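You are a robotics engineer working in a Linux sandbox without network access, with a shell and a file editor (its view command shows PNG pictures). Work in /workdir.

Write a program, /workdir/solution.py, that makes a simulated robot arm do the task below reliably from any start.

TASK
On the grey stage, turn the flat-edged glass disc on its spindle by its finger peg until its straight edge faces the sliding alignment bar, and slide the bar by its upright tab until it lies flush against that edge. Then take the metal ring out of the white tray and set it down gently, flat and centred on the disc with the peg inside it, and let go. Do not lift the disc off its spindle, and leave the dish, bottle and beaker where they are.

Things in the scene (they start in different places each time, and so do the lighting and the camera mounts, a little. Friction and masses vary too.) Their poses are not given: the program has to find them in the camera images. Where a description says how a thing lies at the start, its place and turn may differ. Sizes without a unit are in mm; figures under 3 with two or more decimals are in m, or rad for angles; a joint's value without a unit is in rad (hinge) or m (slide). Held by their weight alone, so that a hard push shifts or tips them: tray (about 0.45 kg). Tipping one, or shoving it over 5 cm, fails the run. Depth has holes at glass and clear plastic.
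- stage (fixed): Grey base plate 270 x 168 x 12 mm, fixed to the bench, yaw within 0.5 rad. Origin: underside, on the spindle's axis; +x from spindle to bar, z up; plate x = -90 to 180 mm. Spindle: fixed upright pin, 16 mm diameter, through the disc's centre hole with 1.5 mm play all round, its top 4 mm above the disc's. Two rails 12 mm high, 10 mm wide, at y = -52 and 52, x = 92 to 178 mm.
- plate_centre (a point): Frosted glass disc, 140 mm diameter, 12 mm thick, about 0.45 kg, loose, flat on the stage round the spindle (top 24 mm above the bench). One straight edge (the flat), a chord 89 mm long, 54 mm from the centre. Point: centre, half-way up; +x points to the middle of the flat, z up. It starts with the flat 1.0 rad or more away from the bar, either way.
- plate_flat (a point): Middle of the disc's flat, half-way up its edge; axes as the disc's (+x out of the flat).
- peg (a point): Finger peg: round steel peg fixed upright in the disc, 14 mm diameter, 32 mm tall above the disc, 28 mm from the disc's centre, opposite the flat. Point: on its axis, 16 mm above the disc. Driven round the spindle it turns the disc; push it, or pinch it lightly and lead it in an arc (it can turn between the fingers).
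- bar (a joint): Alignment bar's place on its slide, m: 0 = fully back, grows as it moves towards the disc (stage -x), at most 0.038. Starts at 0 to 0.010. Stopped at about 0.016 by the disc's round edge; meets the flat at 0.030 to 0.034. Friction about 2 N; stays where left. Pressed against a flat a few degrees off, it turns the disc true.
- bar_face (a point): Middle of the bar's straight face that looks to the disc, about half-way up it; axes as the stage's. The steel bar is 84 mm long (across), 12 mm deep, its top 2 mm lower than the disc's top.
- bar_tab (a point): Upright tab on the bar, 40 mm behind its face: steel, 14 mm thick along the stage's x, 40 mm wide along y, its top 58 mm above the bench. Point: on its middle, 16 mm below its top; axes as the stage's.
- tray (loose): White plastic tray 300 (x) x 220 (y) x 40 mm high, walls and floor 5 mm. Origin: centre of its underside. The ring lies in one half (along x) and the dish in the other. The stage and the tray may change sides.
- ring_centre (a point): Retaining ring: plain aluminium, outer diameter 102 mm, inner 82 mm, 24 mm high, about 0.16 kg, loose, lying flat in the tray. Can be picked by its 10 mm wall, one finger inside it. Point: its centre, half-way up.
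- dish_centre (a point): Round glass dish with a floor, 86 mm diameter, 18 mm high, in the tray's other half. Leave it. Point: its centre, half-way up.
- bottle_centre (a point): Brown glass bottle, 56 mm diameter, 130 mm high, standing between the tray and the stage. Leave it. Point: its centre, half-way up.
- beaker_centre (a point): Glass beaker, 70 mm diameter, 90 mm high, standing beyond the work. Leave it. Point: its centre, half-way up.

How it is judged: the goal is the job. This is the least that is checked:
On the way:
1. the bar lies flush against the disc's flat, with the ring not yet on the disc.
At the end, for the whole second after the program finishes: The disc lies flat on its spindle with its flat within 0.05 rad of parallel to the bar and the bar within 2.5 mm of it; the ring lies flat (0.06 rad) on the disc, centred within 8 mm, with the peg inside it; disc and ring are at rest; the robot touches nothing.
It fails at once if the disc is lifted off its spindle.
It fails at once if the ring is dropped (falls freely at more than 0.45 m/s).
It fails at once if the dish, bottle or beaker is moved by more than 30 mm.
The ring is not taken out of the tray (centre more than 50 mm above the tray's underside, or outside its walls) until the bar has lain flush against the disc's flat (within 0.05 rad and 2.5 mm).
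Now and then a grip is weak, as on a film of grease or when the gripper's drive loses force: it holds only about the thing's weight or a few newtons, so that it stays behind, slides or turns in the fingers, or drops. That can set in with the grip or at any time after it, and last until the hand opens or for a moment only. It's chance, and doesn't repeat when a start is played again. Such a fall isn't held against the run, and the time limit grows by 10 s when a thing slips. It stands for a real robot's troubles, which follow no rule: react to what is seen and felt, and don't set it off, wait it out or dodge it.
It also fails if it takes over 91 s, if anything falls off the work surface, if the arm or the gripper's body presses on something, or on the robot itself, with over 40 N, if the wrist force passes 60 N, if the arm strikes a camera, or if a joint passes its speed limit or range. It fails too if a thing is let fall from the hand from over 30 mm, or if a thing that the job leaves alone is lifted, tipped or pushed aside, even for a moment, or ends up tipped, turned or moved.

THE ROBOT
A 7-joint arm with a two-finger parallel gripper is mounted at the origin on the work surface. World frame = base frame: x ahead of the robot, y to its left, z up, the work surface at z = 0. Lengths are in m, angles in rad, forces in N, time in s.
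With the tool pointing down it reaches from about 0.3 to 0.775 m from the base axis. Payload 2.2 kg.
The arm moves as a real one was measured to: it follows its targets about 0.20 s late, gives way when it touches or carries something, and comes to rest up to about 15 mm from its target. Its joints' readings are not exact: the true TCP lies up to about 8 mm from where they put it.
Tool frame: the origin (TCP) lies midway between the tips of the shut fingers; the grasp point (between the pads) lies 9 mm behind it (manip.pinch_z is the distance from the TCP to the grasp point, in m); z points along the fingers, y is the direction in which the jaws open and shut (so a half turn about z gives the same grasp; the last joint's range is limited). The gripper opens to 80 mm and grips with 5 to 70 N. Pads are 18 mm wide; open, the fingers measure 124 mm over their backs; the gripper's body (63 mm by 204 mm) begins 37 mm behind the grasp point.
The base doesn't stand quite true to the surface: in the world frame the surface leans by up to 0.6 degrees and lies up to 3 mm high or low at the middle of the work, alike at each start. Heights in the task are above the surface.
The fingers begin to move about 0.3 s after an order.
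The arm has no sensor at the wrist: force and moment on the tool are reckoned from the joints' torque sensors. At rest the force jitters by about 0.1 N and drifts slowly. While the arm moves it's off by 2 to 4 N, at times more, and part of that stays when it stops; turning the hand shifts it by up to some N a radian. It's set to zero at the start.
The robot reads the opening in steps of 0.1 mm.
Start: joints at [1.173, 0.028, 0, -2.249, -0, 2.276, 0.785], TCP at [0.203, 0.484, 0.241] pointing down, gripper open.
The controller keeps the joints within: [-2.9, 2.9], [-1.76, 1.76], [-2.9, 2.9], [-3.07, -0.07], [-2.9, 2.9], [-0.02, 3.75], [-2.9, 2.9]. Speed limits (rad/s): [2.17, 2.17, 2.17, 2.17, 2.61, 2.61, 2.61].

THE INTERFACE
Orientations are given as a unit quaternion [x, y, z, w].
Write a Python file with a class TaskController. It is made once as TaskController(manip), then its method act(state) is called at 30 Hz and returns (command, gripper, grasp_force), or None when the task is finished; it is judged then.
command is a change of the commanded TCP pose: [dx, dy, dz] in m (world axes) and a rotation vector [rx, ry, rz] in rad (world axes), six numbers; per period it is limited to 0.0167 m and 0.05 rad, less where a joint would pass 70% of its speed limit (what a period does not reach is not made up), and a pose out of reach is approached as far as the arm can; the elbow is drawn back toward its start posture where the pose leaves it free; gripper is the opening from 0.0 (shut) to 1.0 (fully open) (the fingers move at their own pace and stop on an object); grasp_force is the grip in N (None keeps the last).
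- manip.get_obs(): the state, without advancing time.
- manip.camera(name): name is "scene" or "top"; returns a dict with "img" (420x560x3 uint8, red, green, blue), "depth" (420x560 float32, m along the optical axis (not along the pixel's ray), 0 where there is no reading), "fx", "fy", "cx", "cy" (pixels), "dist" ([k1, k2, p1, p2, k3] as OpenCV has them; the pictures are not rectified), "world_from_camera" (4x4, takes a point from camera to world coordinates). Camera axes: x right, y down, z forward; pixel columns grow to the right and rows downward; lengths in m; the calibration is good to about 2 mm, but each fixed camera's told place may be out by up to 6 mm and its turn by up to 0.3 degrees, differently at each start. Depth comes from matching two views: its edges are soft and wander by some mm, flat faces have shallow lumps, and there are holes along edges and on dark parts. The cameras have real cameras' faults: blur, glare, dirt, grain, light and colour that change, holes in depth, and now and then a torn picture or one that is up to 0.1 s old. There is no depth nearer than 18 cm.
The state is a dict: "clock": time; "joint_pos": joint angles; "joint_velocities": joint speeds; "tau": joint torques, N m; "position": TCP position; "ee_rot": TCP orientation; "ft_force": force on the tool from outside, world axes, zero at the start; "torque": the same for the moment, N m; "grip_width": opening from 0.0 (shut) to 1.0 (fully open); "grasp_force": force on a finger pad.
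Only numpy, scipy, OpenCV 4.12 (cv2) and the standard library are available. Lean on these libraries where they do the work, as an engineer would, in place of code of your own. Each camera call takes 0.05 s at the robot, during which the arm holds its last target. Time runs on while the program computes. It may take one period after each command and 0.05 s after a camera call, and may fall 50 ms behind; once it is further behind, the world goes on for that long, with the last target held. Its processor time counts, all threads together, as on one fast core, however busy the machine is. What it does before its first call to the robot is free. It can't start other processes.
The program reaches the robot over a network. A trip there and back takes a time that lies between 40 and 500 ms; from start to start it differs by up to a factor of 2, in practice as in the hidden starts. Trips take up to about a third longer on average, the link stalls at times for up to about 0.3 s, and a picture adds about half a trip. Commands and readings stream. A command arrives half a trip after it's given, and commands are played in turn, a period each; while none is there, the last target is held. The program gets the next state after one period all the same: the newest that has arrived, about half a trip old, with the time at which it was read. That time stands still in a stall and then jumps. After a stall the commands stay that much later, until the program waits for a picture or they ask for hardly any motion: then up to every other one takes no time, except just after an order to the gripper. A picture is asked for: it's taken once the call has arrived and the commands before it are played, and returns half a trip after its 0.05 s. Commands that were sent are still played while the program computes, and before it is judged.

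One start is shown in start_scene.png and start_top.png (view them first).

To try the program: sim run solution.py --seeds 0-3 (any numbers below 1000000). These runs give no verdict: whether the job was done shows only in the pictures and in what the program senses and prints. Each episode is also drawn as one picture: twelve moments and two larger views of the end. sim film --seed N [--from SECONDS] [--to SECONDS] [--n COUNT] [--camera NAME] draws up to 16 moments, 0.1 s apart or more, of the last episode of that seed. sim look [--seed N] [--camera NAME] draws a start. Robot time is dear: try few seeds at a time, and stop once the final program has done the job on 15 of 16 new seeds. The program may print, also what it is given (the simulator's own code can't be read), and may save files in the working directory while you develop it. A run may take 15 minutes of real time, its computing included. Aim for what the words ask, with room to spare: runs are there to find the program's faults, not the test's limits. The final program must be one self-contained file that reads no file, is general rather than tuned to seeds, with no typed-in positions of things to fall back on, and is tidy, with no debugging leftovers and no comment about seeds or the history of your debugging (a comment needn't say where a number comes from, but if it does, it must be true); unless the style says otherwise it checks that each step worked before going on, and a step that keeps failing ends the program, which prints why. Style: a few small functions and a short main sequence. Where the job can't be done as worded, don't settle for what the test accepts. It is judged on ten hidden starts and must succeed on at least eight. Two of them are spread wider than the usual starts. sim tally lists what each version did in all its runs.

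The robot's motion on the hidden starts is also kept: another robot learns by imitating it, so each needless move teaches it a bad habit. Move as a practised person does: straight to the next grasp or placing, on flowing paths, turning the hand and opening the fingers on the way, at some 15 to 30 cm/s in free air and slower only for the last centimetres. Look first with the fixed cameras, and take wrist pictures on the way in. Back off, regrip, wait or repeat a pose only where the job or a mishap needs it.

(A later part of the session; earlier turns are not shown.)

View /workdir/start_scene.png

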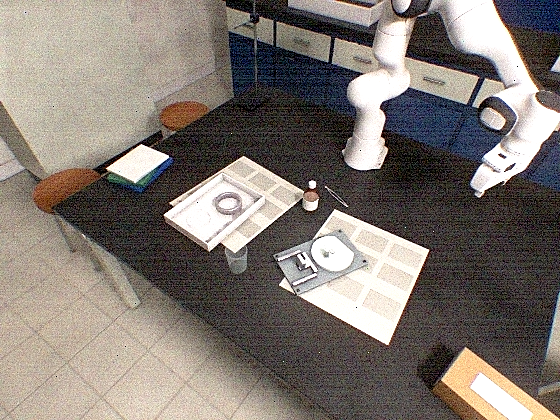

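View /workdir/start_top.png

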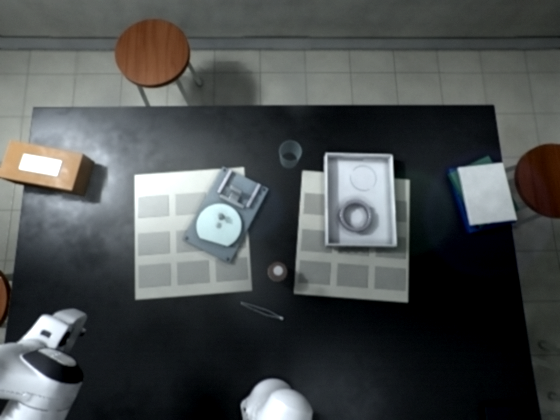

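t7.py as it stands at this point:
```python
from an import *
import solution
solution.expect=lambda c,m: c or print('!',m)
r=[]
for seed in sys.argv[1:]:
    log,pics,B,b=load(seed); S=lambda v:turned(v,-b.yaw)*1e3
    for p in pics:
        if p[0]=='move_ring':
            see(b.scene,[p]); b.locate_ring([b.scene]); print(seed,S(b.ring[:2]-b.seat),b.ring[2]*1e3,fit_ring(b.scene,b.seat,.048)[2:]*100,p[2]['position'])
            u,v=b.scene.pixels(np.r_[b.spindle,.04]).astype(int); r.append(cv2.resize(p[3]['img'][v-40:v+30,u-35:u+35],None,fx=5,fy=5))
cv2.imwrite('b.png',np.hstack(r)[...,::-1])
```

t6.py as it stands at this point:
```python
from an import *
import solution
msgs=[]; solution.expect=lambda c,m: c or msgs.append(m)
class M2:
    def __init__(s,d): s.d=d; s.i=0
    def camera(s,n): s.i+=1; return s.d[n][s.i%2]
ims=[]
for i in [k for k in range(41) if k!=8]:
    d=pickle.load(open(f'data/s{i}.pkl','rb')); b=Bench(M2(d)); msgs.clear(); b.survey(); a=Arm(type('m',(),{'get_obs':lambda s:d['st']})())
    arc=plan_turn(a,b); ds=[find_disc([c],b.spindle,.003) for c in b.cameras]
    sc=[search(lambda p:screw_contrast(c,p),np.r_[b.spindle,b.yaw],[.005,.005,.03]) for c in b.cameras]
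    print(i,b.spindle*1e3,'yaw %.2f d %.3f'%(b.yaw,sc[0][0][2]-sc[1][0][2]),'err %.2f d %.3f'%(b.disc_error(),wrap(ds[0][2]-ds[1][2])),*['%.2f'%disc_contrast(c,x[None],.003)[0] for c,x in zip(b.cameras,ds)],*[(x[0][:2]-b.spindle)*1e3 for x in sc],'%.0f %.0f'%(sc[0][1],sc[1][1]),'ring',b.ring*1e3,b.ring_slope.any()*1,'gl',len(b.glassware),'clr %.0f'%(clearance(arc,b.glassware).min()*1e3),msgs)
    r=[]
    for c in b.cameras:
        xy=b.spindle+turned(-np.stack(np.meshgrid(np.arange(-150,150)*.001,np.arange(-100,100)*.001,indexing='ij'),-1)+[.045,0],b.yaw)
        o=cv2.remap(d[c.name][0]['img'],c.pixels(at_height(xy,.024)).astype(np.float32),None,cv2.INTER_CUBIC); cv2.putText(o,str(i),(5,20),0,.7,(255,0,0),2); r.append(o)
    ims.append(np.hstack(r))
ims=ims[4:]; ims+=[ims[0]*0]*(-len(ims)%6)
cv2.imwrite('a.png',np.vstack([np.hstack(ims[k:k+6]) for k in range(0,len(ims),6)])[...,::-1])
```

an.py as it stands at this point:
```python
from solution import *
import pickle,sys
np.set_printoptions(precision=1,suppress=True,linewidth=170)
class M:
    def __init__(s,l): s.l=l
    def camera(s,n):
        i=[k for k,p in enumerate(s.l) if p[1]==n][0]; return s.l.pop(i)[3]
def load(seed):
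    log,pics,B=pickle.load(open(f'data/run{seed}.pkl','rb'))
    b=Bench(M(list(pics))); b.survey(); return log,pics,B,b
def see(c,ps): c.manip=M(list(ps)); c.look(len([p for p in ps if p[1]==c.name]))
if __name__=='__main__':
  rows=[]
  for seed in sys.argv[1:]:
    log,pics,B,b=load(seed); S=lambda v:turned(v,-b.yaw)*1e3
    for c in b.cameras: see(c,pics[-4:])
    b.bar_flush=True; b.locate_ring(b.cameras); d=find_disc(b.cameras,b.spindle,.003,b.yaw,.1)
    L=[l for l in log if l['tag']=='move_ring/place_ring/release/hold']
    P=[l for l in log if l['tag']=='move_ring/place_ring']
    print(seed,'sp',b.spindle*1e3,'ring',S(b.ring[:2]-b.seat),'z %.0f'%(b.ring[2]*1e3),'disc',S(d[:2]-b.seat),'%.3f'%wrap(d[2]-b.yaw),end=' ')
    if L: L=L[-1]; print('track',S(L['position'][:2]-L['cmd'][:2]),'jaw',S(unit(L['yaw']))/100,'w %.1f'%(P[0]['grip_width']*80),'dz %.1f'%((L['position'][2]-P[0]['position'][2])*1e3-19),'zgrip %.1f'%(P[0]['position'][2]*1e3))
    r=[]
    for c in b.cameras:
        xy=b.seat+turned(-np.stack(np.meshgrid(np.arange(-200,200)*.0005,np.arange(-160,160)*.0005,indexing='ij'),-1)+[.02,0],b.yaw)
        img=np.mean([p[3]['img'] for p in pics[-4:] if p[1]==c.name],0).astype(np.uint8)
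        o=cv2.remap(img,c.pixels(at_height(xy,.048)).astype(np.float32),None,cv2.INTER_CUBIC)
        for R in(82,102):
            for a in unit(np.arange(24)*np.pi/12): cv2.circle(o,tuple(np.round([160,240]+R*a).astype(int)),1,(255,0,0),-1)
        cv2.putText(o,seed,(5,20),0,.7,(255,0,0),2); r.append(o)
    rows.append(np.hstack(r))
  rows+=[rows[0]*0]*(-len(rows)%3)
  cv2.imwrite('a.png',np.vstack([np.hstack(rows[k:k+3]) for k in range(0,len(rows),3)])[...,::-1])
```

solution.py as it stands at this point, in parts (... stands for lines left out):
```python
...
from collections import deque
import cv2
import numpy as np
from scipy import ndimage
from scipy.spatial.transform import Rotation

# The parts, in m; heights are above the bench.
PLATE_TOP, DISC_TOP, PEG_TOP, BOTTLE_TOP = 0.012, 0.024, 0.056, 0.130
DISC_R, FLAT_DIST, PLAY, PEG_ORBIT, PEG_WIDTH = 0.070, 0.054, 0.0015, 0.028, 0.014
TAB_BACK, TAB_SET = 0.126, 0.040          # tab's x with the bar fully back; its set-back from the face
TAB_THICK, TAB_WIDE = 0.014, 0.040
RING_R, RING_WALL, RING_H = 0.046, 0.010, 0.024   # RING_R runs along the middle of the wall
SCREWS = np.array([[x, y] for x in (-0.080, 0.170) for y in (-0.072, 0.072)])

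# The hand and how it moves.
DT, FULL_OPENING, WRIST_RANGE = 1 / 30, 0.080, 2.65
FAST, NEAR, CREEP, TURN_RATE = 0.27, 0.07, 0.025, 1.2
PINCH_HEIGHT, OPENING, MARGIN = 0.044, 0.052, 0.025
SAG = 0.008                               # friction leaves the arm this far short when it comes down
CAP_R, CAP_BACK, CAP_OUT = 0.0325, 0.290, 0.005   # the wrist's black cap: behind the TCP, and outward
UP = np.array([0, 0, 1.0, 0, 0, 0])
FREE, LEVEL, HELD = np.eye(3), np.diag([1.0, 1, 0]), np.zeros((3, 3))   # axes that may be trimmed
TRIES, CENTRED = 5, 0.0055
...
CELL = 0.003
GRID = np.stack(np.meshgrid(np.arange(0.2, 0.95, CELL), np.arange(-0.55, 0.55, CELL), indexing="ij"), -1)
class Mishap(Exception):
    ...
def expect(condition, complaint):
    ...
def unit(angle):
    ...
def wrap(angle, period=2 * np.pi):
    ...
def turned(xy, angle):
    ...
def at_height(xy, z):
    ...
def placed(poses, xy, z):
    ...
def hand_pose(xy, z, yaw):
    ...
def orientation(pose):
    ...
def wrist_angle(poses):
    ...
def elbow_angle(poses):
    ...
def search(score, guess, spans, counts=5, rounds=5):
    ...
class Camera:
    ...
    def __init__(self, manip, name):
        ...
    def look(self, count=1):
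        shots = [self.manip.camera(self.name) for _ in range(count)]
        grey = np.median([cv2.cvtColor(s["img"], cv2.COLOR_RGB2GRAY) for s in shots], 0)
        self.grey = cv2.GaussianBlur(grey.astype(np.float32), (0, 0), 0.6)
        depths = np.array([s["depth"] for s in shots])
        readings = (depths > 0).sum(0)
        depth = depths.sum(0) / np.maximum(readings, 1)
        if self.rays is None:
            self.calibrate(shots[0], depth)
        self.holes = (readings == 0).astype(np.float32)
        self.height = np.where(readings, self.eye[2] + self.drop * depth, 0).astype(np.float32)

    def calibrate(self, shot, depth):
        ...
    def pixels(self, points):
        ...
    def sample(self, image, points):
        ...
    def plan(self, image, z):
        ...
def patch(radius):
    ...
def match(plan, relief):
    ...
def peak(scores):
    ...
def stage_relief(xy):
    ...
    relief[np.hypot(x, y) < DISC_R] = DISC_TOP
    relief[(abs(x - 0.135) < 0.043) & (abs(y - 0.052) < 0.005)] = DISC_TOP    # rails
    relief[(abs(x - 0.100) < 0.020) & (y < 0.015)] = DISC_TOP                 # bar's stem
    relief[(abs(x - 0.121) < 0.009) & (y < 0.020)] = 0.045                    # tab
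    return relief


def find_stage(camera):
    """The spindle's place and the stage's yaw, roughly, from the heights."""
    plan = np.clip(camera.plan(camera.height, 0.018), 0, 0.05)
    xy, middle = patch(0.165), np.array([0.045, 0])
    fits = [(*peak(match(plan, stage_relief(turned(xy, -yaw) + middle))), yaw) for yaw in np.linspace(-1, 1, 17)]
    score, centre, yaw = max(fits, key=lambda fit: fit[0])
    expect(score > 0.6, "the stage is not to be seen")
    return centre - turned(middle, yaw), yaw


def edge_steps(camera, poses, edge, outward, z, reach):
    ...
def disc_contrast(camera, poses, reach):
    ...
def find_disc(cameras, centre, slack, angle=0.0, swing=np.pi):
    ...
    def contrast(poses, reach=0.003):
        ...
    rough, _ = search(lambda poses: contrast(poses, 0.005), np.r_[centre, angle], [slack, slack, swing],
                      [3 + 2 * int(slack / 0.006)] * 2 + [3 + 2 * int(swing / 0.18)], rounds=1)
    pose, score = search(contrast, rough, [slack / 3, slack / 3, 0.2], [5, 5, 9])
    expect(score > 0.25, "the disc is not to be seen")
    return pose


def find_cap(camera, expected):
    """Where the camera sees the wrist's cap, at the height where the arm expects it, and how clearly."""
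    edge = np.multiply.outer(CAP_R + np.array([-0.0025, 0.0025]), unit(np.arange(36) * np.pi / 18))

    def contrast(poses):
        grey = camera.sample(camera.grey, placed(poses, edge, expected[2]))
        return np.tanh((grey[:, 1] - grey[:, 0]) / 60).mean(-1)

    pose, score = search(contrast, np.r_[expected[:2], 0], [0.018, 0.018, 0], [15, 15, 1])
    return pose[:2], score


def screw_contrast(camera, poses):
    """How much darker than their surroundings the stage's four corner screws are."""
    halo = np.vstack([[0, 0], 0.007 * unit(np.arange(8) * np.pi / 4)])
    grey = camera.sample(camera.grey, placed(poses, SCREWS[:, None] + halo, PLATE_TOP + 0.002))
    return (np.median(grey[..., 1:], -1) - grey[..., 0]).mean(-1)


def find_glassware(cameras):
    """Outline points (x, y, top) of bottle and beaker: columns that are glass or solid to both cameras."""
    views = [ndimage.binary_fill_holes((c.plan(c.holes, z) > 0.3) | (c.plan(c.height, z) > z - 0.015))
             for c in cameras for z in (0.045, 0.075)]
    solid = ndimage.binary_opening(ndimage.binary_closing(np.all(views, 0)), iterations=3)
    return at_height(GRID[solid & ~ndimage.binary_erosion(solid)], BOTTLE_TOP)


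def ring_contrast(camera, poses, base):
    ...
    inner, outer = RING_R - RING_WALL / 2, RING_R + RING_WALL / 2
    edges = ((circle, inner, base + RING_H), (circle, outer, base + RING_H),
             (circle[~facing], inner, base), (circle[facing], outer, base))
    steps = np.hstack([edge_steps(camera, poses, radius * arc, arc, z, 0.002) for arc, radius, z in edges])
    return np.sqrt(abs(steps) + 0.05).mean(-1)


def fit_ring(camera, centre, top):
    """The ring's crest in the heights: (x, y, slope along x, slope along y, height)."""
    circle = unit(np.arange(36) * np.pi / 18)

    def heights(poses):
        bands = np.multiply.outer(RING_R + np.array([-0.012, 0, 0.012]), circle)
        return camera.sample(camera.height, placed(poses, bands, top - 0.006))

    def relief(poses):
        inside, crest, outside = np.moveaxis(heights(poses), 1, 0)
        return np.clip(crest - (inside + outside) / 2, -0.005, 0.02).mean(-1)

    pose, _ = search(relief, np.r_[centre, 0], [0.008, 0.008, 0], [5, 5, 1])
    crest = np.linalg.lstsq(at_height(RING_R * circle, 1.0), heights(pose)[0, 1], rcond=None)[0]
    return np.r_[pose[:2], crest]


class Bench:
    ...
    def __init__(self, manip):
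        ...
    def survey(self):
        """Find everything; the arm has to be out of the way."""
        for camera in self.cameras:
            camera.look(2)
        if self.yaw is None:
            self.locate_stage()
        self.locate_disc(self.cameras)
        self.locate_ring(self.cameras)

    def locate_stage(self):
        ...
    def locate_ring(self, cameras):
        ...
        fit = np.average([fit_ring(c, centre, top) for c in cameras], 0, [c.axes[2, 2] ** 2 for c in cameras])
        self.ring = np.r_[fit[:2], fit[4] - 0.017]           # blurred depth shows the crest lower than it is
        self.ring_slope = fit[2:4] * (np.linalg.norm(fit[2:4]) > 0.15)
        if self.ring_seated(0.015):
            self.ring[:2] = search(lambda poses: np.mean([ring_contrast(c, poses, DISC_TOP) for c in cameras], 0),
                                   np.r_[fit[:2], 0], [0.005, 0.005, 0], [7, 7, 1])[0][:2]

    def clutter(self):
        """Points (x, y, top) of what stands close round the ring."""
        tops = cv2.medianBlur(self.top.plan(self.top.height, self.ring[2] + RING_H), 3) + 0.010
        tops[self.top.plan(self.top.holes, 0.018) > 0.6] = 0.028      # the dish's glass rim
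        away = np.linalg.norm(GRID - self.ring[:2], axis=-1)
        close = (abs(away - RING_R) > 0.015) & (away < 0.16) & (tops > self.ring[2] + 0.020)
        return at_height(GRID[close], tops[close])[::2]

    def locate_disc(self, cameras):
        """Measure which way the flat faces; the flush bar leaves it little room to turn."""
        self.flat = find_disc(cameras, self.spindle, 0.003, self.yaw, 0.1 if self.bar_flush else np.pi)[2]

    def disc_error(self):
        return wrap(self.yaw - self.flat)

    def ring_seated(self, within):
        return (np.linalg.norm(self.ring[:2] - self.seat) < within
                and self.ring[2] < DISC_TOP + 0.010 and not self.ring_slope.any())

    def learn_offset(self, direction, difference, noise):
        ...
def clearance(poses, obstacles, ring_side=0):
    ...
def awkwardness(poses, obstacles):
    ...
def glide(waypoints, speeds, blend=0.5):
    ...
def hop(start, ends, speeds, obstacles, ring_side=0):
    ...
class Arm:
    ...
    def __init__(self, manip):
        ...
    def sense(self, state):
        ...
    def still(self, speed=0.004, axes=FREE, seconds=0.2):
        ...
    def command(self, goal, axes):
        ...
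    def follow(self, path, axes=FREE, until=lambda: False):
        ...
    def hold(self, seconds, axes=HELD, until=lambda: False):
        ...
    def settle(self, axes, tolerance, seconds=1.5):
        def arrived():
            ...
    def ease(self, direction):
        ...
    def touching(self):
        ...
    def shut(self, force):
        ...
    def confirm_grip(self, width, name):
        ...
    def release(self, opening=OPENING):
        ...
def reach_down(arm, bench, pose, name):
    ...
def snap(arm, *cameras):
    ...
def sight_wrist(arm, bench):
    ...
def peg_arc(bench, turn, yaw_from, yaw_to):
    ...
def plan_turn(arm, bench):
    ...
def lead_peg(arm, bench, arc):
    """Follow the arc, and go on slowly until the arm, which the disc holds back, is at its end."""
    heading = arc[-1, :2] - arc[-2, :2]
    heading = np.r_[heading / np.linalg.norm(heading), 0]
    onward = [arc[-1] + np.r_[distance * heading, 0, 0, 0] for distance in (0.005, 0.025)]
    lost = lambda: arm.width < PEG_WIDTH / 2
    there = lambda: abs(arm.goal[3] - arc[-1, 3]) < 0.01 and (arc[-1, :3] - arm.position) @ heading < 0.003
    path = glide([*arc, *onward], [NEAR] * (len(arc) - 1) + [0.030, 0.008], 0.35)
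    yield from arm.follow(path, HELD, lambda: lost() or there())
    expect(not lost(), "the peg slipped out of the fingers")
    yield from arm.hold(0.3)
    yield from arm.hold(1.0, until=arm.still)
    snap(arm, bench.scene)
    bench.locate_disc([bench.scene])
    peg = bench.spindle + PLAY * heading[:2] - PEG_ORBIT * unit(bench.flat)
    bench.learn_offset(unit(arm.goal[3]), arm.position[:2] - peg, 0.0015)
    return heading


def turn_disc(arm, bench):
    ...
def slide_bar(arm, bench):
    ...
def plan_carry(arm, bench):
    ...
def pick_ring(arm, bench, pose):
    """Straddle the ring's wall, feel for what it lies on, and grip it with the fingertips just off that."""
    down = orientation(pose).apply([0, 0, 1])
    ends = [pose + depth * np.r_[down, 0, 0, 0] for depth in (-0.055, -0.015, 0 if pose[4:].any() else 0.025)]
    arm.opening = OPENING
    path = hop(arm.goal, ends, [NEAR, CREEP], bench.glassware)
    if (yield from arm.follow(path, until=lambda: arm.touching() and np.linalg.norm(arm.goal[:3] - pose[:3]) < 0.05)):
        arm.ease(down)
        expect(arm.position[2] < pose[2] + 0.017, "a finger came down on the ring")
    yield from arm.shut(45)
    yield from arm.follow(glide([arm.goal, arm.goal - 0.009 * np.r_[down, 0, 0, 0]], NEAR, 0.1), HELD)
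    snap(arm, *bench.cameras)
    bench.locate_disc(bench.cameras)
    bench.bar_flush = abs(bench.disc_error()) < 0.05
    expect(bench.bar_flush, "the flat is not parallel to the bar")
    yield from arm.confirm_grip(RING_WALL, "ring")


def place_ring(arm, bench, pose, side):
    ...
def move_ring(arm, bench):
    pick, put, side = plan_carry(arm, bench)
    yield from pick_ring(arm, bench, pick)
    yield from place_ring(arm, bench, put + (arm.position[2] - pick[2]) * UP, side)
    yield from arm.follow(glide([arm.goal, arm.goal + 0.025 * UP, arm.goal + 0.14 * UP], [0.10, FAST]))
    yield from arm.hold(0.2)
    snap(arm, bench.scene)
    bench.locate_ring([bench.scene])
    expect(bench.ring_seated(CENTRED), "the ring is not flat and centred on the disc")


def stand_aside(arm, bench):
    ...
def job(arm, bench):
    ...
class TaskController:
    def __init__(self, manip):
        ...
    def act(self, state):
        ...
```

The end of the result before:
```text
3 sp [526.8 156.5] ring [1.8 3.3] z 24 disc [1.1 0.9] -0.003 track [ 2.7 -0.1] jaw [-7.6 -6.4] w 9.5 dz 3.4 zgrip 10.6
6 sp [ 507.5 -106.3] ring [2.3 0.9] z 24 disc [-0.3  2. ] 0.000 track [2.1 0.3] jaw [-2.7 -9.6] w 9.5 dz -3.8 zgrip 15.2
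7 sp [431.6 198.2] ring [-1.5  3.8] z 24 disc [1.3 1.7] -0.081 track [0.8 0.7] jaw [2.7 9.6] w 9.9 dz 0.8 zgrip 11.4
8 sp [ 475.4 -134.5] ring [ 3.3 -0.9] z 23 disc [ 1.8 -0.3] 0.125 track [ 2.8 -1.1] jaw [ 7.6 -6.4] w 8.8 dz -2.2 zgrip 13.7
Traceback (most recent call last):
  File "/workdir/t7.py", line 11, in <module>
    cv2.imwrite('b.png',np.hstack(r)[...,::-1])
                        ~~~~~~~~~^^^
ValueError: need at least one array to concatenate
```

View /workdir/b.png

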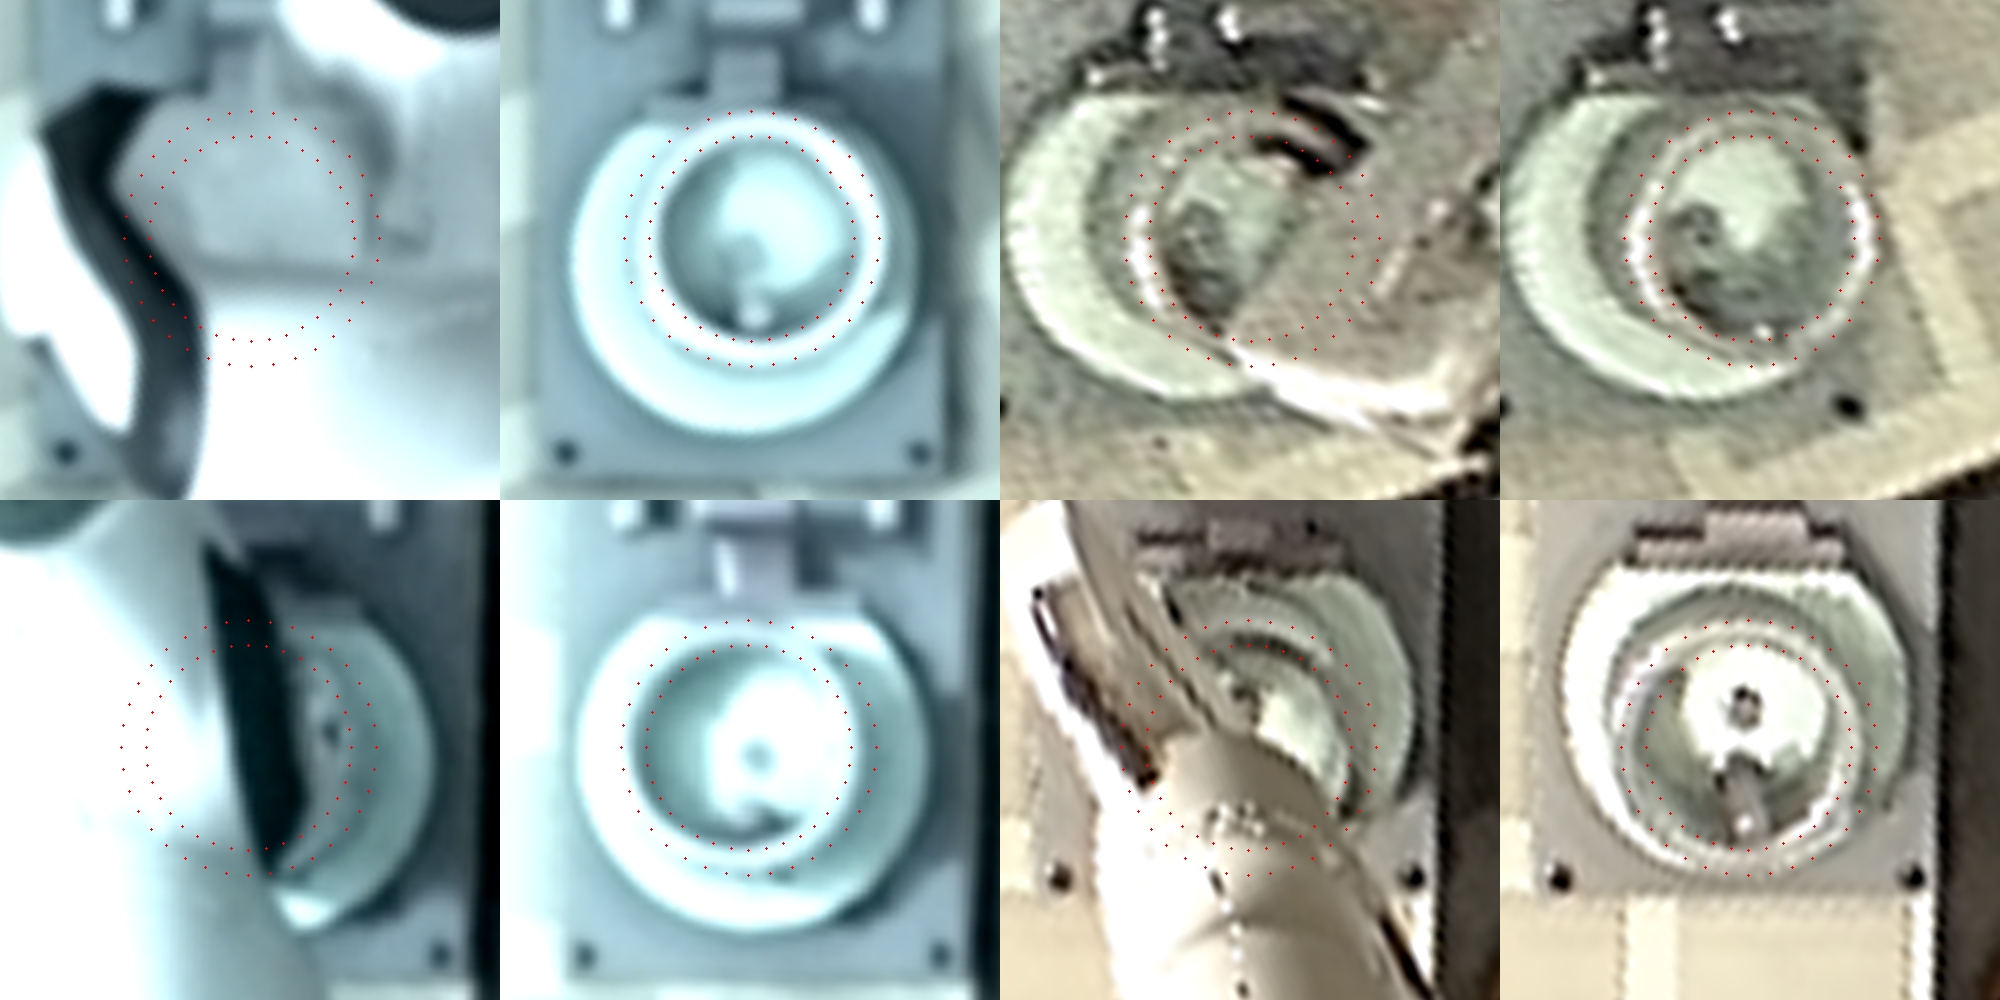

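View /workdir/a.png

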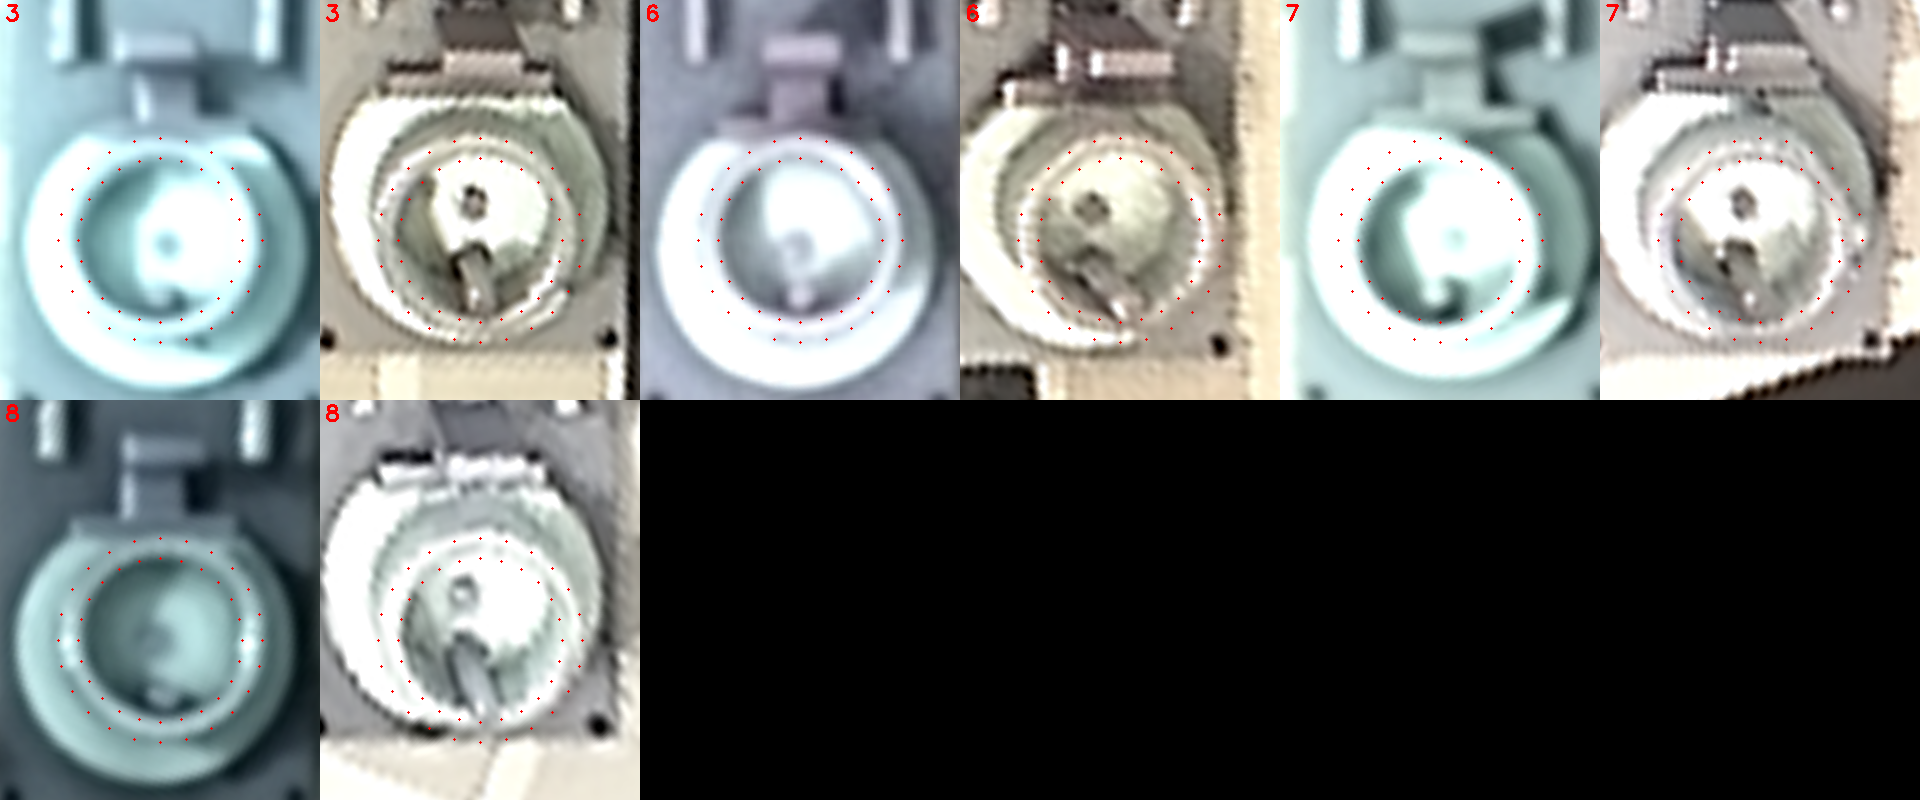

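```bash
cd /workdir; rm b.png; sed -i "s/    for p in pics:/    T=[l['clock'] for l,n in zip(log,log[1:]) if l['tag']=='move_ring\/hold' and n['tag']!=l['tag']]\n    for p in [min([p for p in pics if p[1]=='scene' and p[2]['clock']>t],key=lambda p:p[2]['clock']) for t in T]:/; s/if p\[0\]=='move_ring':/if 1:/" t7.py; python3 t7.py 3 6 7 8
```

View /workdir/b.png

```text
! the ring is not to be seen
3 [  74.7 -500.4] -0.8005987888512339 [-17.1   4.    4.5] [0.6 0.2 0.2]
6 [-14.6 -12.3] 24.270389273348783 [1.9 1.1 4.1] [ 0.5 -0.1  0.2]
7 [-8.8 -3. ] 25.669715877208453 [ 3.7 -1.4  4.3] [0.5 0.2 0.2]
7 [-15.5  -7.2] 25.740022246208444 [5.2 0.7 4.2] [0.5 0.2 0.2]
8 [-17.6  -6.6] 24.209596416188603 [-3.2 -0.4  4.1] [ 0.5 -0.2  0.2]
```

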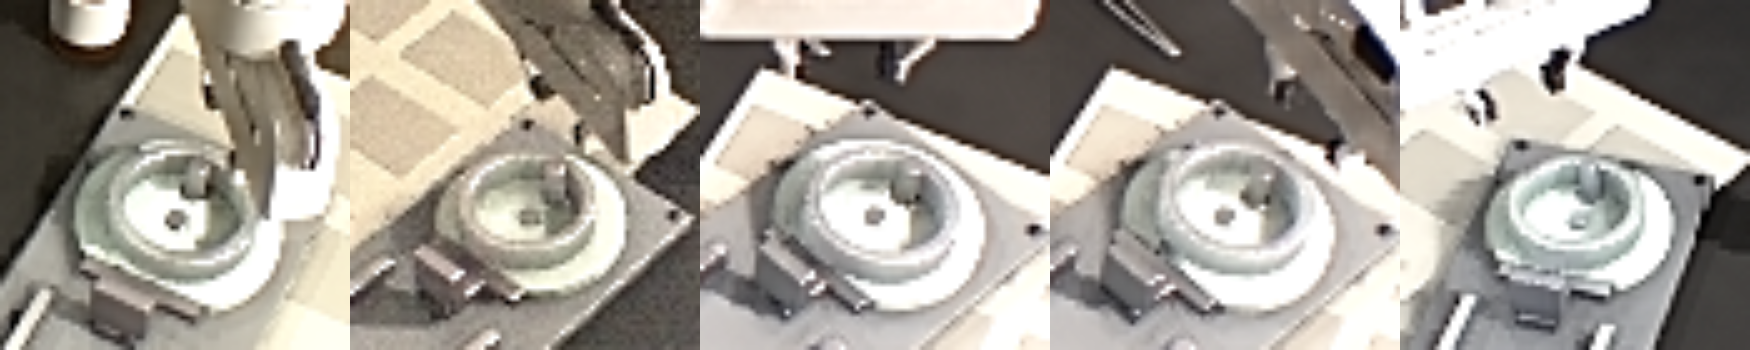

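```bash
cd /workdir; python3 - <<'E'
s=open('solution.py').read()
def rep(a,b,new):
    global s
    i=s.index(a); j=s.index(b,i); s=s[:i]+new+s[j:]
def sub(a,b):
    global s
    assert a in s,a
    s=s.replace(a,b)
sub('''grey = np.median([cv2.cvtColor(s["img"], cv2.COLOR_RGB2GRAY) for s in shots], 0)''','''grey = np.mean([s["img"] for s in shots], (0, 3))''')
sub('''self.drop * depth, 0).astype(np.float32)
''','''self.drop * depth, 0).astype(np.float32)
        self.clear = (cv2.dilate(self.height, np.ones((3, 3))) < 0.075).astype(np.float32)   # not behind the arm
''')
rep("def find_stage","def find_cap",'''def find_stage(camera, yaws):
    """The stage's (x, y, yaw), roughly, from the heights."""
    plan = np.clip(camera.plan(camera.height, 0.018), 0, 0.05)
    xy, middle = patch(0.165), np.array([0.045, 0])
    fits = [(*peak(match(plan, stage_relief(turned(xy, -yaw) + middle))), yaw) for yaw in yaws]
    score, centre, yaw = max(fits, key=lambda fit: fit[0])
    expect(score > 0.5, "the stage is not to be seen")
    return np.r_[centre - turned(middle, yaw), yaw]


def screw_contrast(camera, poses):
    """How much darker than their surroundings the stage's corner screws are; they outlast glare."""
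    halo = np.vstack([[0, 0], 0.007 * unit(np.arange(6) * np.pi / 3)])
    grey = camera.sample(camera.grey, placed(poses, SCREWS[:, None] + halo, SCREW_TOP))
    return np.tanh((np.sort(grey[..., 1:])[..., 1] - grey[..., 0]) / 70).mean(-1)


def edge_steps(camera, poses, edge, outward, z, reach):
    """How much brighter it is just inside each point of an outline than just outside (-1 to 1)."""
    points = placed(poses, edge + reach * np.array([-outward, outward]), z)
    grey = camera.sample(camera.grey, points)
    return np.tanh((grey[:, 0] - grey[:, 1]) / 80) * camera.sample(camera.clear, points[:, 1])


def disc_contrast(camera, poses, reach):
    """Contrast along the disc's rim and along its flat.  The disc is brighter than the stage;
    where its side shows, either edge of that may be the sharp one."""
    half = np.arccos(FLAT_DIST / DISC_R) + 0.08
    rim = unit(np.linspace(half, 2 * np.pi - half, 30))
    flat = np.c_[np.full(20, FLAT_DIST), np.linspace(-0.040, 0.040, 20)]
    edge, outward = np.vstack([DISC_R * rim, flat]), np.vstack([rim, unit(np.zeros(20))])
    upper, lower = (edge_steps(camera, poses, edge, outward, z, reach) for z in (DISC_TOP, PLATE_TOP))
    side_shows = turned(outward, poses[:, 2:]) @ (camera.eye[:2] - poses[0, :2]) > 0.4 * camera.eye[2]
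    lower = np.where(side_shows, lower, upper)
    return np.maximum(upper, lower)[:, :30].mean(-1), np.maximum(upper[:, 30:].mean(-1), lower[:, 30:].mean(-1))


def find_flat(cameras, spindle, angle, swing):
    """Which way the flat faces, within swing of an angle, and whether it was seen clearly."""
    def contrast(poses, reach=0.002):
        return np.sum([disc_contrast(camera, poses, reach) for camera in cameras], (0, 1))

    def outline_and_peg(poses):
        peg = placed(poses, np.array([[-PEG_ORBIT, 0]]), PEG_TOP - 0.008)
        bump = sum(c.sample(c.height * c.clear, peg)[:, 0] for c in cameras)
        return contrast(poses, 0.004) + 15 * bump * (swing > 1)

    rough, _ = search(outline_and_peg, np.r_[spindle, angle], [0.002, 0.002, swing],
                      [3, 3, 3 + 2 * int(swing / 0.08)], rounds=1)
    pose, _ = search(contrast, rough, [0.0015, 0.0015, 0.08], [5, 5, 7], rounds=4)
    return pose[2], max(disc_contrast(camera, pose[None], 0.003)[1][0] for camera in cameras) > 0.3


''')
rep("def screw_contrast(camera, poses):\n    \"\"\"How much darker than their surroundings the stage's four","def find_glassware","")
sub("SCREWS = np.array([[x, y] for x in (-0.080, 0.170) for y in (-0.072, 0.072)])","SCREWS, SCREW_TOP = np.array([[x, y] for x in (-0.080, 0.170) for y in (-0.072, 0.072)]), 0.015")
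rep("        self.locate_disc(self.cameras)\n        self.locate_ring","    def clutter",'''        self.measure_ring(self.cameras, *find_ring(self.cameras))
        if not self.bar_flush:
            self.flat, _ = find_flat(self.cameras, self.spindle, self.yaw, np.pi)

    def locate_stage(self):
        """Find the stage and the tall glassware, and make the two cameras agree on the spindle."""
        rough = [find_stage(self.top, np.linspace(-1, 1, 17))]
        rough.append(find_stage(self.scene, [rough[0][2]]))
        poses = np.array([search(lambda p: screw_contrast(camera, p), guess, [0.015, 0.015, 0.14], [13, 13, 17])[0]
                          for camera, guess in zip(self.cameras, rough)])
        expect(np.all(np.ptp(poses, axis=0) < [0.03, 0.03, 0.04]), "the cameras disagree about the stage")
        self.spindle, self.yaw = np.average(poses[:, :2], 0, [0.6, 0.4]), poses[:, 2].mean()
        self.seat = self.spindle - PLAY * unit(self.yaw)      # the disc's centre once the bar has pressed it
        for camera, pose in zip(self.cameras, poses):
            camera.eye[:2] += self.spindle - pose[:2]
        self.glassware = find_glassware(self.cameras)

    def measure_ring(self, cameras, centre, top):
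        """The centre of the ring's underside and its slope, from a rough place of its top."""
        fit = np.average([fit_ring(c, centre, top) for c in cameras], 0, [c.axes[2, 2] ** 2 for c in cameras])
        self.ring = np.r_[fit[:2], fit[4] - 0.017]           # blurred depth shows the crest lower than it is
        self.ring_slope = fit[2:4] * (np.linalg.norm(fit[2:4]) > 0.15)
        if self.ring_seated(0.015):
            self.ring[:2] = search(lambda poses: sum(ring_contrast(c, poses, DISC_TOP) for c in cameras),
                                   np.r_[fit[:2], 0], [0.005, 0.005, 0], [7, 7, 1])[0][:2]

''')
sub("def fit_ring(",'''def find_ring(cameras):
    """The ring's centre and the height of its top, roughly, from the heights."""
    relief = RING_H * (abs(np.linalg.norm(patch(0.057), axis=-1) - RING_R) < RING_WALL / 2)
    fits = []
    for top in (0.028, 0.038, 0.048):
        scores = [match(np.clip(c.plan(c.height, top - 0.004), 0, 0.09), relief) for c in cameras]
        fits.append((*peak(np.mean(scores, 0)), top))
    score, centre, top = max(fits, key=lambda fit: fit[0])
    expect(score > 0.3, "the ring is not to be seen")
    return centre, top


def fit_ring(''')
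rep("    def locate_disc","    def disc_error","")
sub("self.ring[2] < DISC_TOP + 0.010","abs(self.ring[2] - DISC_TOP) < 0.008")
rep("    snap(arm, bench.scene)\n    bench.locate_disc","    return heading",'''    snap(arm, *bench.cameras)
    flat, seen = find_flat(bench.cameras, bench.spindle, bench.yaw, 0.8)
    if seen:
        peg = bench.spindle + PLAY * heading[:2] - PEG_ORBIT * unit(flat)
        bench.learn_offset(unit(arm.goal[3]), arm.position[:2] - peg, 0.0015)
    spoke = bench.spindle + bench.offset - arm.position[:2]
    bench.flat = flat if seen else np.arctan2(spoke[1], spoke[0])
''')
rep("    snap(arm, *bench.cameras)\n    bench.locate_disc","    yield from arm.confirm_grip(RING_WALL",'''    if np.linalg.norm(bench.ring[:2] - bench.seat) > 0.15:       # the ring doesn't hide the flat
        snap(arm, *bench.cameras)
        flat, seen = find_flat(bench.cameras, bench.seat, bench.yaw, 0.3)
        bench.bar_flush = not seen or abs(flat - bench.yaw) < 0.05
        expect(bench.bar_flush, "the flat is not parallel to the bar")
''')
sub("bench.locate_ring([bench.scene])","bench.measure_ring([bench.scene], bench.seat, DISC_TOP + RING_H)")
sub("arm.goal + 0.14 * UP","arm.goal + 0.16 * UP")
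open('solution.py','w').write(s)
t=open('t6.py').read()
i=t.index("    arc=plan_turn"); j=t.index("    r=[]")
t=t[:i]+'''    arc=plan_turn(a,b); ds=[find_flat([c],b.spindle,0,np.pi) for c in b.cameras]
    sc=[search(lambda p:screw_contrast(c,p),np.r_[b.spindle,b.yaw],[.005,.005,.03]) for c in b.cameras]
    dc=[search(lambda p:sum(disc_contrast(c,p,.003)),np.r_[b.spindle,b.flat],[.003,.003,.05])[0] for c in b.cameras]
    print(i,b.spindle*1e3,'yaw %.2f d %.3f'%(b.yaw,sc[0][0][2]-sc[1][0][2]),'err %.2f'%b.disc_error(),*['%.3f %d'%(wrap(x[0]-b.flat),x[1]) for x in ds],*[(x[:2]-b.spindle)*1e3 for x in dc],'%.2f %.2f'%(sc[0][1],sc[1][1]),'ring',b.ring*1e3,b.ring_slope.any()*1,'gl',len(b.glassware),'clr %.0f'%(clearance(arc,b.glassware).min()*1e3),msgs)
'''+t[j:]
open('t6.py','w').write(t)
t=open('an.py').read().replace("b.locate_ring(b.cameras); d=find_disc(b.cameras,b.spindle,.003,b.yaw,.1)","b.measure_ring(b.cameras,*find_ring(b.cameras))").replace(",'disc',S(d[:2]-b.seat),'%.3f'%wrap(d[2]-b.yaw)","")
open('an.py','w').write(t)
E
python3 t6.py; cat > t8.py <<'E'
from an import *
for seed in sys.argv[1:]:
    log,pics,B,b=load(seed); print(seed,end=': ')
    for p,q in zip(pics[4:-6],pics[5:-6]):
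        if p[1]=='top' and q[1]=='scene' and p[2]['position'][2]<.06:
            see(b.top,[p]); see(b.scene,[q]); print('z%.0f w%.0f'%(p[2]['position'][2]*1e3,p[2]['grip_width']*80),*['%.3f/%d'%(f-b.yaw,s) for f,s in [find_flat(cs,b.spindle,b.yaw,.5) for cs in([b.top],[b.scene],b.cameras)]],end=' | ')
    print()
E
python3 t8.py 0 2 3 4 6 7 8
```

```text
0 [ 458.  -224.5] yaw -0.48 d -0.005 err 1.62 0.017 1 -0.003 1 [-1.   0.2] [-1.  -0.3] 0.51 0.74 ring [578.5 200.2   4.5] 0 gl 117 clr 77 []
1 [496.7 108. ] yaw 0.45 d -0.001 err -2.42 -0.010 1 0.003 1 [ 1.6 -0.3] [ 0.7 -0.5] 0.28 0.63 ring [ 623.3 -152.4    4.1] 0 gl 118 clr 15 []
2 [ 461.4 -211.8] yaw -0.41 d 0.001 err -2.85 -0.002 1 0.011 1 [-0.8  0.7] [1.5 2.2] 0.45 0.69 ring [684.2 201.    4.9] 0 gl 116 clr 84 []
3 [528.1 156.4] yaw 0.09 d 0.002 err -2.84 0.007 1 0.000 1 [-1.9  0.3] [-0.7  0.3] 0.45 0.77 ring [ 463.1 -293.2    4.5] 0 gl 116 clr 42 []
4 [ 514.9 -277.6] yaw -0.42 d -0.008 err -2.85 -0.003 1 -0.004 1 [-0.1  1.1] [-1.5 -0.5] 0.46 0.82 ring [654.9 117.1   4.6] 0 gl 119 clr 96 []
5 [450.2 276.6] yaw -0.22 d -0.008 err -2.87 -0.002 1 -0.009 1 [-0.6 -0.4] [-1.8  0.3] 0.39 0.72 ring [ 544.3 -223.2    4.5] 0 gl 116 clr 104 []
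6 [ 508.8 -106.3] yaw -0.12 d 0.005 err -1.02 0.002 1 -0.008 1 [-0.8  0.3] [-2.1 -0.5] 0.39 0.63 ring [554.7 261.5   4.8] 0 gl 117 clr 51 []
7 [433.  197.2] yaw -0.27 d 0.007 err -2.08 0.011 1 -0.006 1 [-1.6  2.1] [-1.7  0.5] 0.49 0.81 ring [ 517.4 -254.6    4.4] 0 gl 118 clr 45 []
9 [431.3 144.7] yaw 0.28 d -0.005 err -1.02 0.188 0 -0.017 1 [ 1.  -4.4] [-0.9 -1.1] 0.47 0.66 ring [ 510.4 -274.3    5.9] 0 gl 117 clr 36 []
10 [ 443.1 -308. ] yaw -0.35 d 0.002 err 2.82 -0.003 1 0.018 1 [-0.2  0.6] [0.4 1.6] 0.40 0.54 ring [543.1 247.4   5. ] 0 gl 113 clr 128 []
11 [ 392.9 -248.8] yaw -0.47 d -0.002 err 2.45 0.014 1 0.001 1 [-1.3 -4.1] [-0.9 -0.8] 0.33 0.64 ring [521.5 235.6   6.1] 0 gl 115 clr 64 []
12 [576.   83.7] yaw -0.32 d 0.003 err -1.45 0.022 1 0.014 1 [1.8 1.3] [-1.  -1.2] 0.41 0.74 ring [ 377.3 -271.3    4.1] 0 gl 115 clr 30 []
13 [389.3 292.9] yaw -0.24 d 0.006 err -1.36 0.016 1 -0.013 1 [-0.4  0.2] [0.3 1.5] 0.26 0.77 ring [ 452.1 -145.1    3.7] 0 gl 115 clr 84 []
14 [488.2 278.6] yaw 0.36 d 0.003 err 2.51 0.004 1 -0.006 1 [1.  0.4] [-0.7  0.1] 0.37 0.81 ring [ 519.1 -176.1    5.2] 0 gl 118 clr 135 []
15 [ 429.7 -247.1] yaw -0.45 d -0.001 err 2.90 -0.021 1 -0.004 1 [0.3 0.2] [2.8 3.6] 0.44 0.63 ring [492.3 189.2   5.6] 0 gl 116 clr 65 []
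16 [420.7 233.9] yaw -0.16 d 0.001 err -1.66 -0.001 1 -0.001 1 [1.6 1.5] [1.2 0.2] 0.42 0.64 ring [ 488.8 -331.4    5. ] 0 gl 115 clr 65 []
17 [ 555.6 -219. ] yaw -0.13 d -0.008 err -1.34 0.016 1 0.020 0 [0.5 1.1] [-0.8 -2.5] 0.50 0.89 ring [477.6 193.8   5.6] 0 gl 114 clr 106 []
18 [471.5 271. ] yaw -0.42 d -0.000 err 1.40 0.005 1 0.002 1 [-0.7 -2.2] [-0.7 -0.4] 0.40 0.79 ring [ 441.  -296.6    3.4] 0 gl 114 clr 111 []
19 [550.9 213.8] yaw -0.43 d 0.004 err -2.75 0.003 1 -0.016 1 [0.1 1.8] [-2.2  0.8] 0.31 0.80 ring [ 657.2 -192.1    5.1] 0 gl 115 clr 69 []
20 [574.  123.6] yaw 0.02 d 0.007 err -2.29 -0.003 1 -0.001 1 [-1.4  1.3] [-0.7  1.7] 0.27 0.73 ring [ 403.  -249.7    4.3] 0 gl 117 clr 56 []
21 [ 490.4 -272. ] yaw -0.41 d 0.001 err 1.03 0.000 1 0.010 1 [-0.8 -0.1] [-0.1  0.6] 0.47 0.66 ring [538.2 221.8   5.7] 0 gl 117 clr 146 []
22 [440.1 247. ] yaw 0.15 d 0.004 err -3.04 -0.027 1 0.009 1 [-1.6  0.8] [-2.7  0.8] 0.43 0.70 ring [587.  -59.3   5.6] 0 gl 116 clr 71 []
23 [ 443.2 -284.8] yaw -0.39 d 0.004 err -1.25 0.028 1 -0.006 1 [-0.3  1.2] [-0.8  2. ] 0.41 0.59 ring [646.8 196.9   6.3] 0 gl 112 clr 143 []
24 [574.2 143.5] yaw 0.01 d 0.002 err 1.26 0.024 1 0.002 1 [0.3 0.4] [-1.1  0.8] 0.30 0.71 ring [ 358.8 -254.2    4.5] 0 gl 116 clr 70 []
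25 [ 498.1 -172.1] yaw -0.13 d 0.000 err -2.51 0.003 1 -0.007 1 [1.1 1.1] [1.2 2.3] 0.48 0.75 ring [371.4 308.3   4.9] 0 gl 114 clr 55 []
26 [ 581.5 -168.2] yaw 0.21 d -0.008 err 1.17 0.003 1 0.026 1 [0.8 0.6] [0.9 0.9] 0.34 0.74 ring [600.  166.6   5.6] 0 gl 114 clr 93 []
27 [484.6 125.6] yaw -0.17 d 0.008 err 1.61 -0.000 1 0.047 0 [-0.6 -0.4] [1. 0.] 0.46 0.80 ring [ 397.9 -188.4    4.9] 0 gl 116 clr 47 []
28 [512.8 -79.9] yaw -0.46 d 0.014 err 1.80 0.015 1 -0.000 1 [-1.2  0.3] [-0.8 -1. ] 0.33 0.78 ring [542.  261.8   4.7] 0 gl 116 clr 43 []
29 [ 503.8 -272.3] yaw -0.23 d 0.011 err 1.08 -0.005 1 -0.017 1 [0.7 1.1] [-1.6 -0.8] 0.39 0.47 ring [638.7 192.3   5.5] 0 gl 114 clr 81 []
30 [ 416.7 -305.4] yaw 0.10 d -0.006 err 1.42 -0.005 1 -0.009 1 [1.5 0.5] [-1.8 -0.7] 0.45 0.65 ring [578.8 159.8   4.2] 0 gl 114 clr 134 []
31 [556.8 212. ] yaw -0.02 d -0.002 err 2.28 0.010 1 -0.000 1 [ 0.1 -1.2] [-1.6  0.7] 0.34 0.86 ring [ 536.8 -303.5    4.9] 0 gl 115 clr 108 []
32 [479.  299.3] yaw -0.18 d 0.007 err 2.71 -0.007 1 0.026 1 [-1.  0.] [-1.9 -0.4] 0.22 0.82 ring [457.8 -92.6   4.6] 0 gl 117 clr 154 []
33 [587.9 129.9] yaw -0.25 d 0.000 err -1.48 0.006 1 -0.001 1 [-1.2  1.1] [-1.6 -1.8] 0.34 0.81 ring [ 415.8 -163.1    5.2] 0 gl 114 clr 54 []
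34 [ 434.1 -186.1] yaw 0.15 d -0.001 err 2.03 -0.009 1 0.011 1 [-0.7 -0.1] [-0.5  0.1] 0.39 0.55 ring [435.  314.4   6.2] 0 gl 118 clr 38 []
35 [578.2 111.5] yaw 0.44 d -0.001 err 1.10 -0.016 1 0.006 1 [1.5 0.9] [-1.6 -0.4] 0.37 0.82 ring [ 435.9 -317.5    5.3] 0 gl 148 clr 69 []
36 [ 562.6 -118.1] yaw -0.10 d 0.003 err 2.46 0.002 1 0.000 1 [-0.8  0. ] [-0.5  0.4] 0.29 0.71 ring [427.4 174.6   5.6] 0 gl 116 clr 51 []
37 [473.3 225. ] yaw 0.20 d 0.008 err -2.06 -0.036 0 0.008 1 [-0.5 -3.3] [-2.1  1.1] 0.51 0.77 ring [ 467.7 -320.5    3.9] 0 gl 116 clr 80 []
38 [ 503.8 -124. ] yaw 0.13 d 0.000 err 2.14 0.003 1 0.009 1 [0.9 0.7] [-2.2 -0.4] 0.44 0.80 ring [488.1 282.2   5.3] 0 gl 118 clr 55 []
39 [566.2 239.2] yaw -0.19 d 0.006 err -1.92 -0.006 1 -0.006 1 [-1.6  1.3] [-0.5  0.4] 0.28 0.84 ring [ 607.2 -111.5    5.3] 0 gl 117 clr 80 []
40 [470.4 164.2] yaw -0.44 d -0.004 err 2.55 -0.012 1 0.008 1 [0.2 1.8] [-1.4  1.7] 0.44 0.81 ring [ 589.2 -248.4    4.5] 0 gl 115 clr 63 []
0: z37 w14 -0.221/0 0.527/1 0.480/1 | z37 w14 -0.071/0 -0.075/1 -0.085/1 | z40 w14 0.316/0 -0.075/1 -0.071/1 | z40 w14 -0.627/0 0.031/1 0.031/1 | z14 w52 -0.003/1 0.003/1 0.000/1 | z28 w10 -0.116/0 -0.093/1 -0.292/1 | 
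2: z38 w52 -0.557/0 -0.013/1 -0.013/1 | z15 w52 -0.007/1 0.020/1 0.023/1 | 
3: z43 w52 -0.473/0 -0.095/1 -0.098/1 | z10 w40 -0.023/1 -0.003/1 -0.007/1 | 
4: z36 w52 -0.627/0 -0.025/1 -0.025/1 | z14 w52 -0.010/1 -0.017/1 -0.010/1 | 
6: z41 w52 0.610/1 0.000/1 0.000/1 | z15 w40 -0.007/1 0.007/1 -0.007/1 | 
7: z43 w52 -0.346/0 -0.058/1 -0.071/1 | z11 w40 -0.027/1 -0.007/1 -0.003/1 | z30 w40 -0.048/0 0.005/1 -0.030/1 | z31 w42 -0.136/0 0.007/1 0.007/1 | z30 w40 0.048/1 -0.017/1 -0.017/1 | 
8: z39 w52 -0.530/0 -0.160/1 -0.156/1 | z13 w40 -0.023/1 0.058/1 0.030/1 |
```

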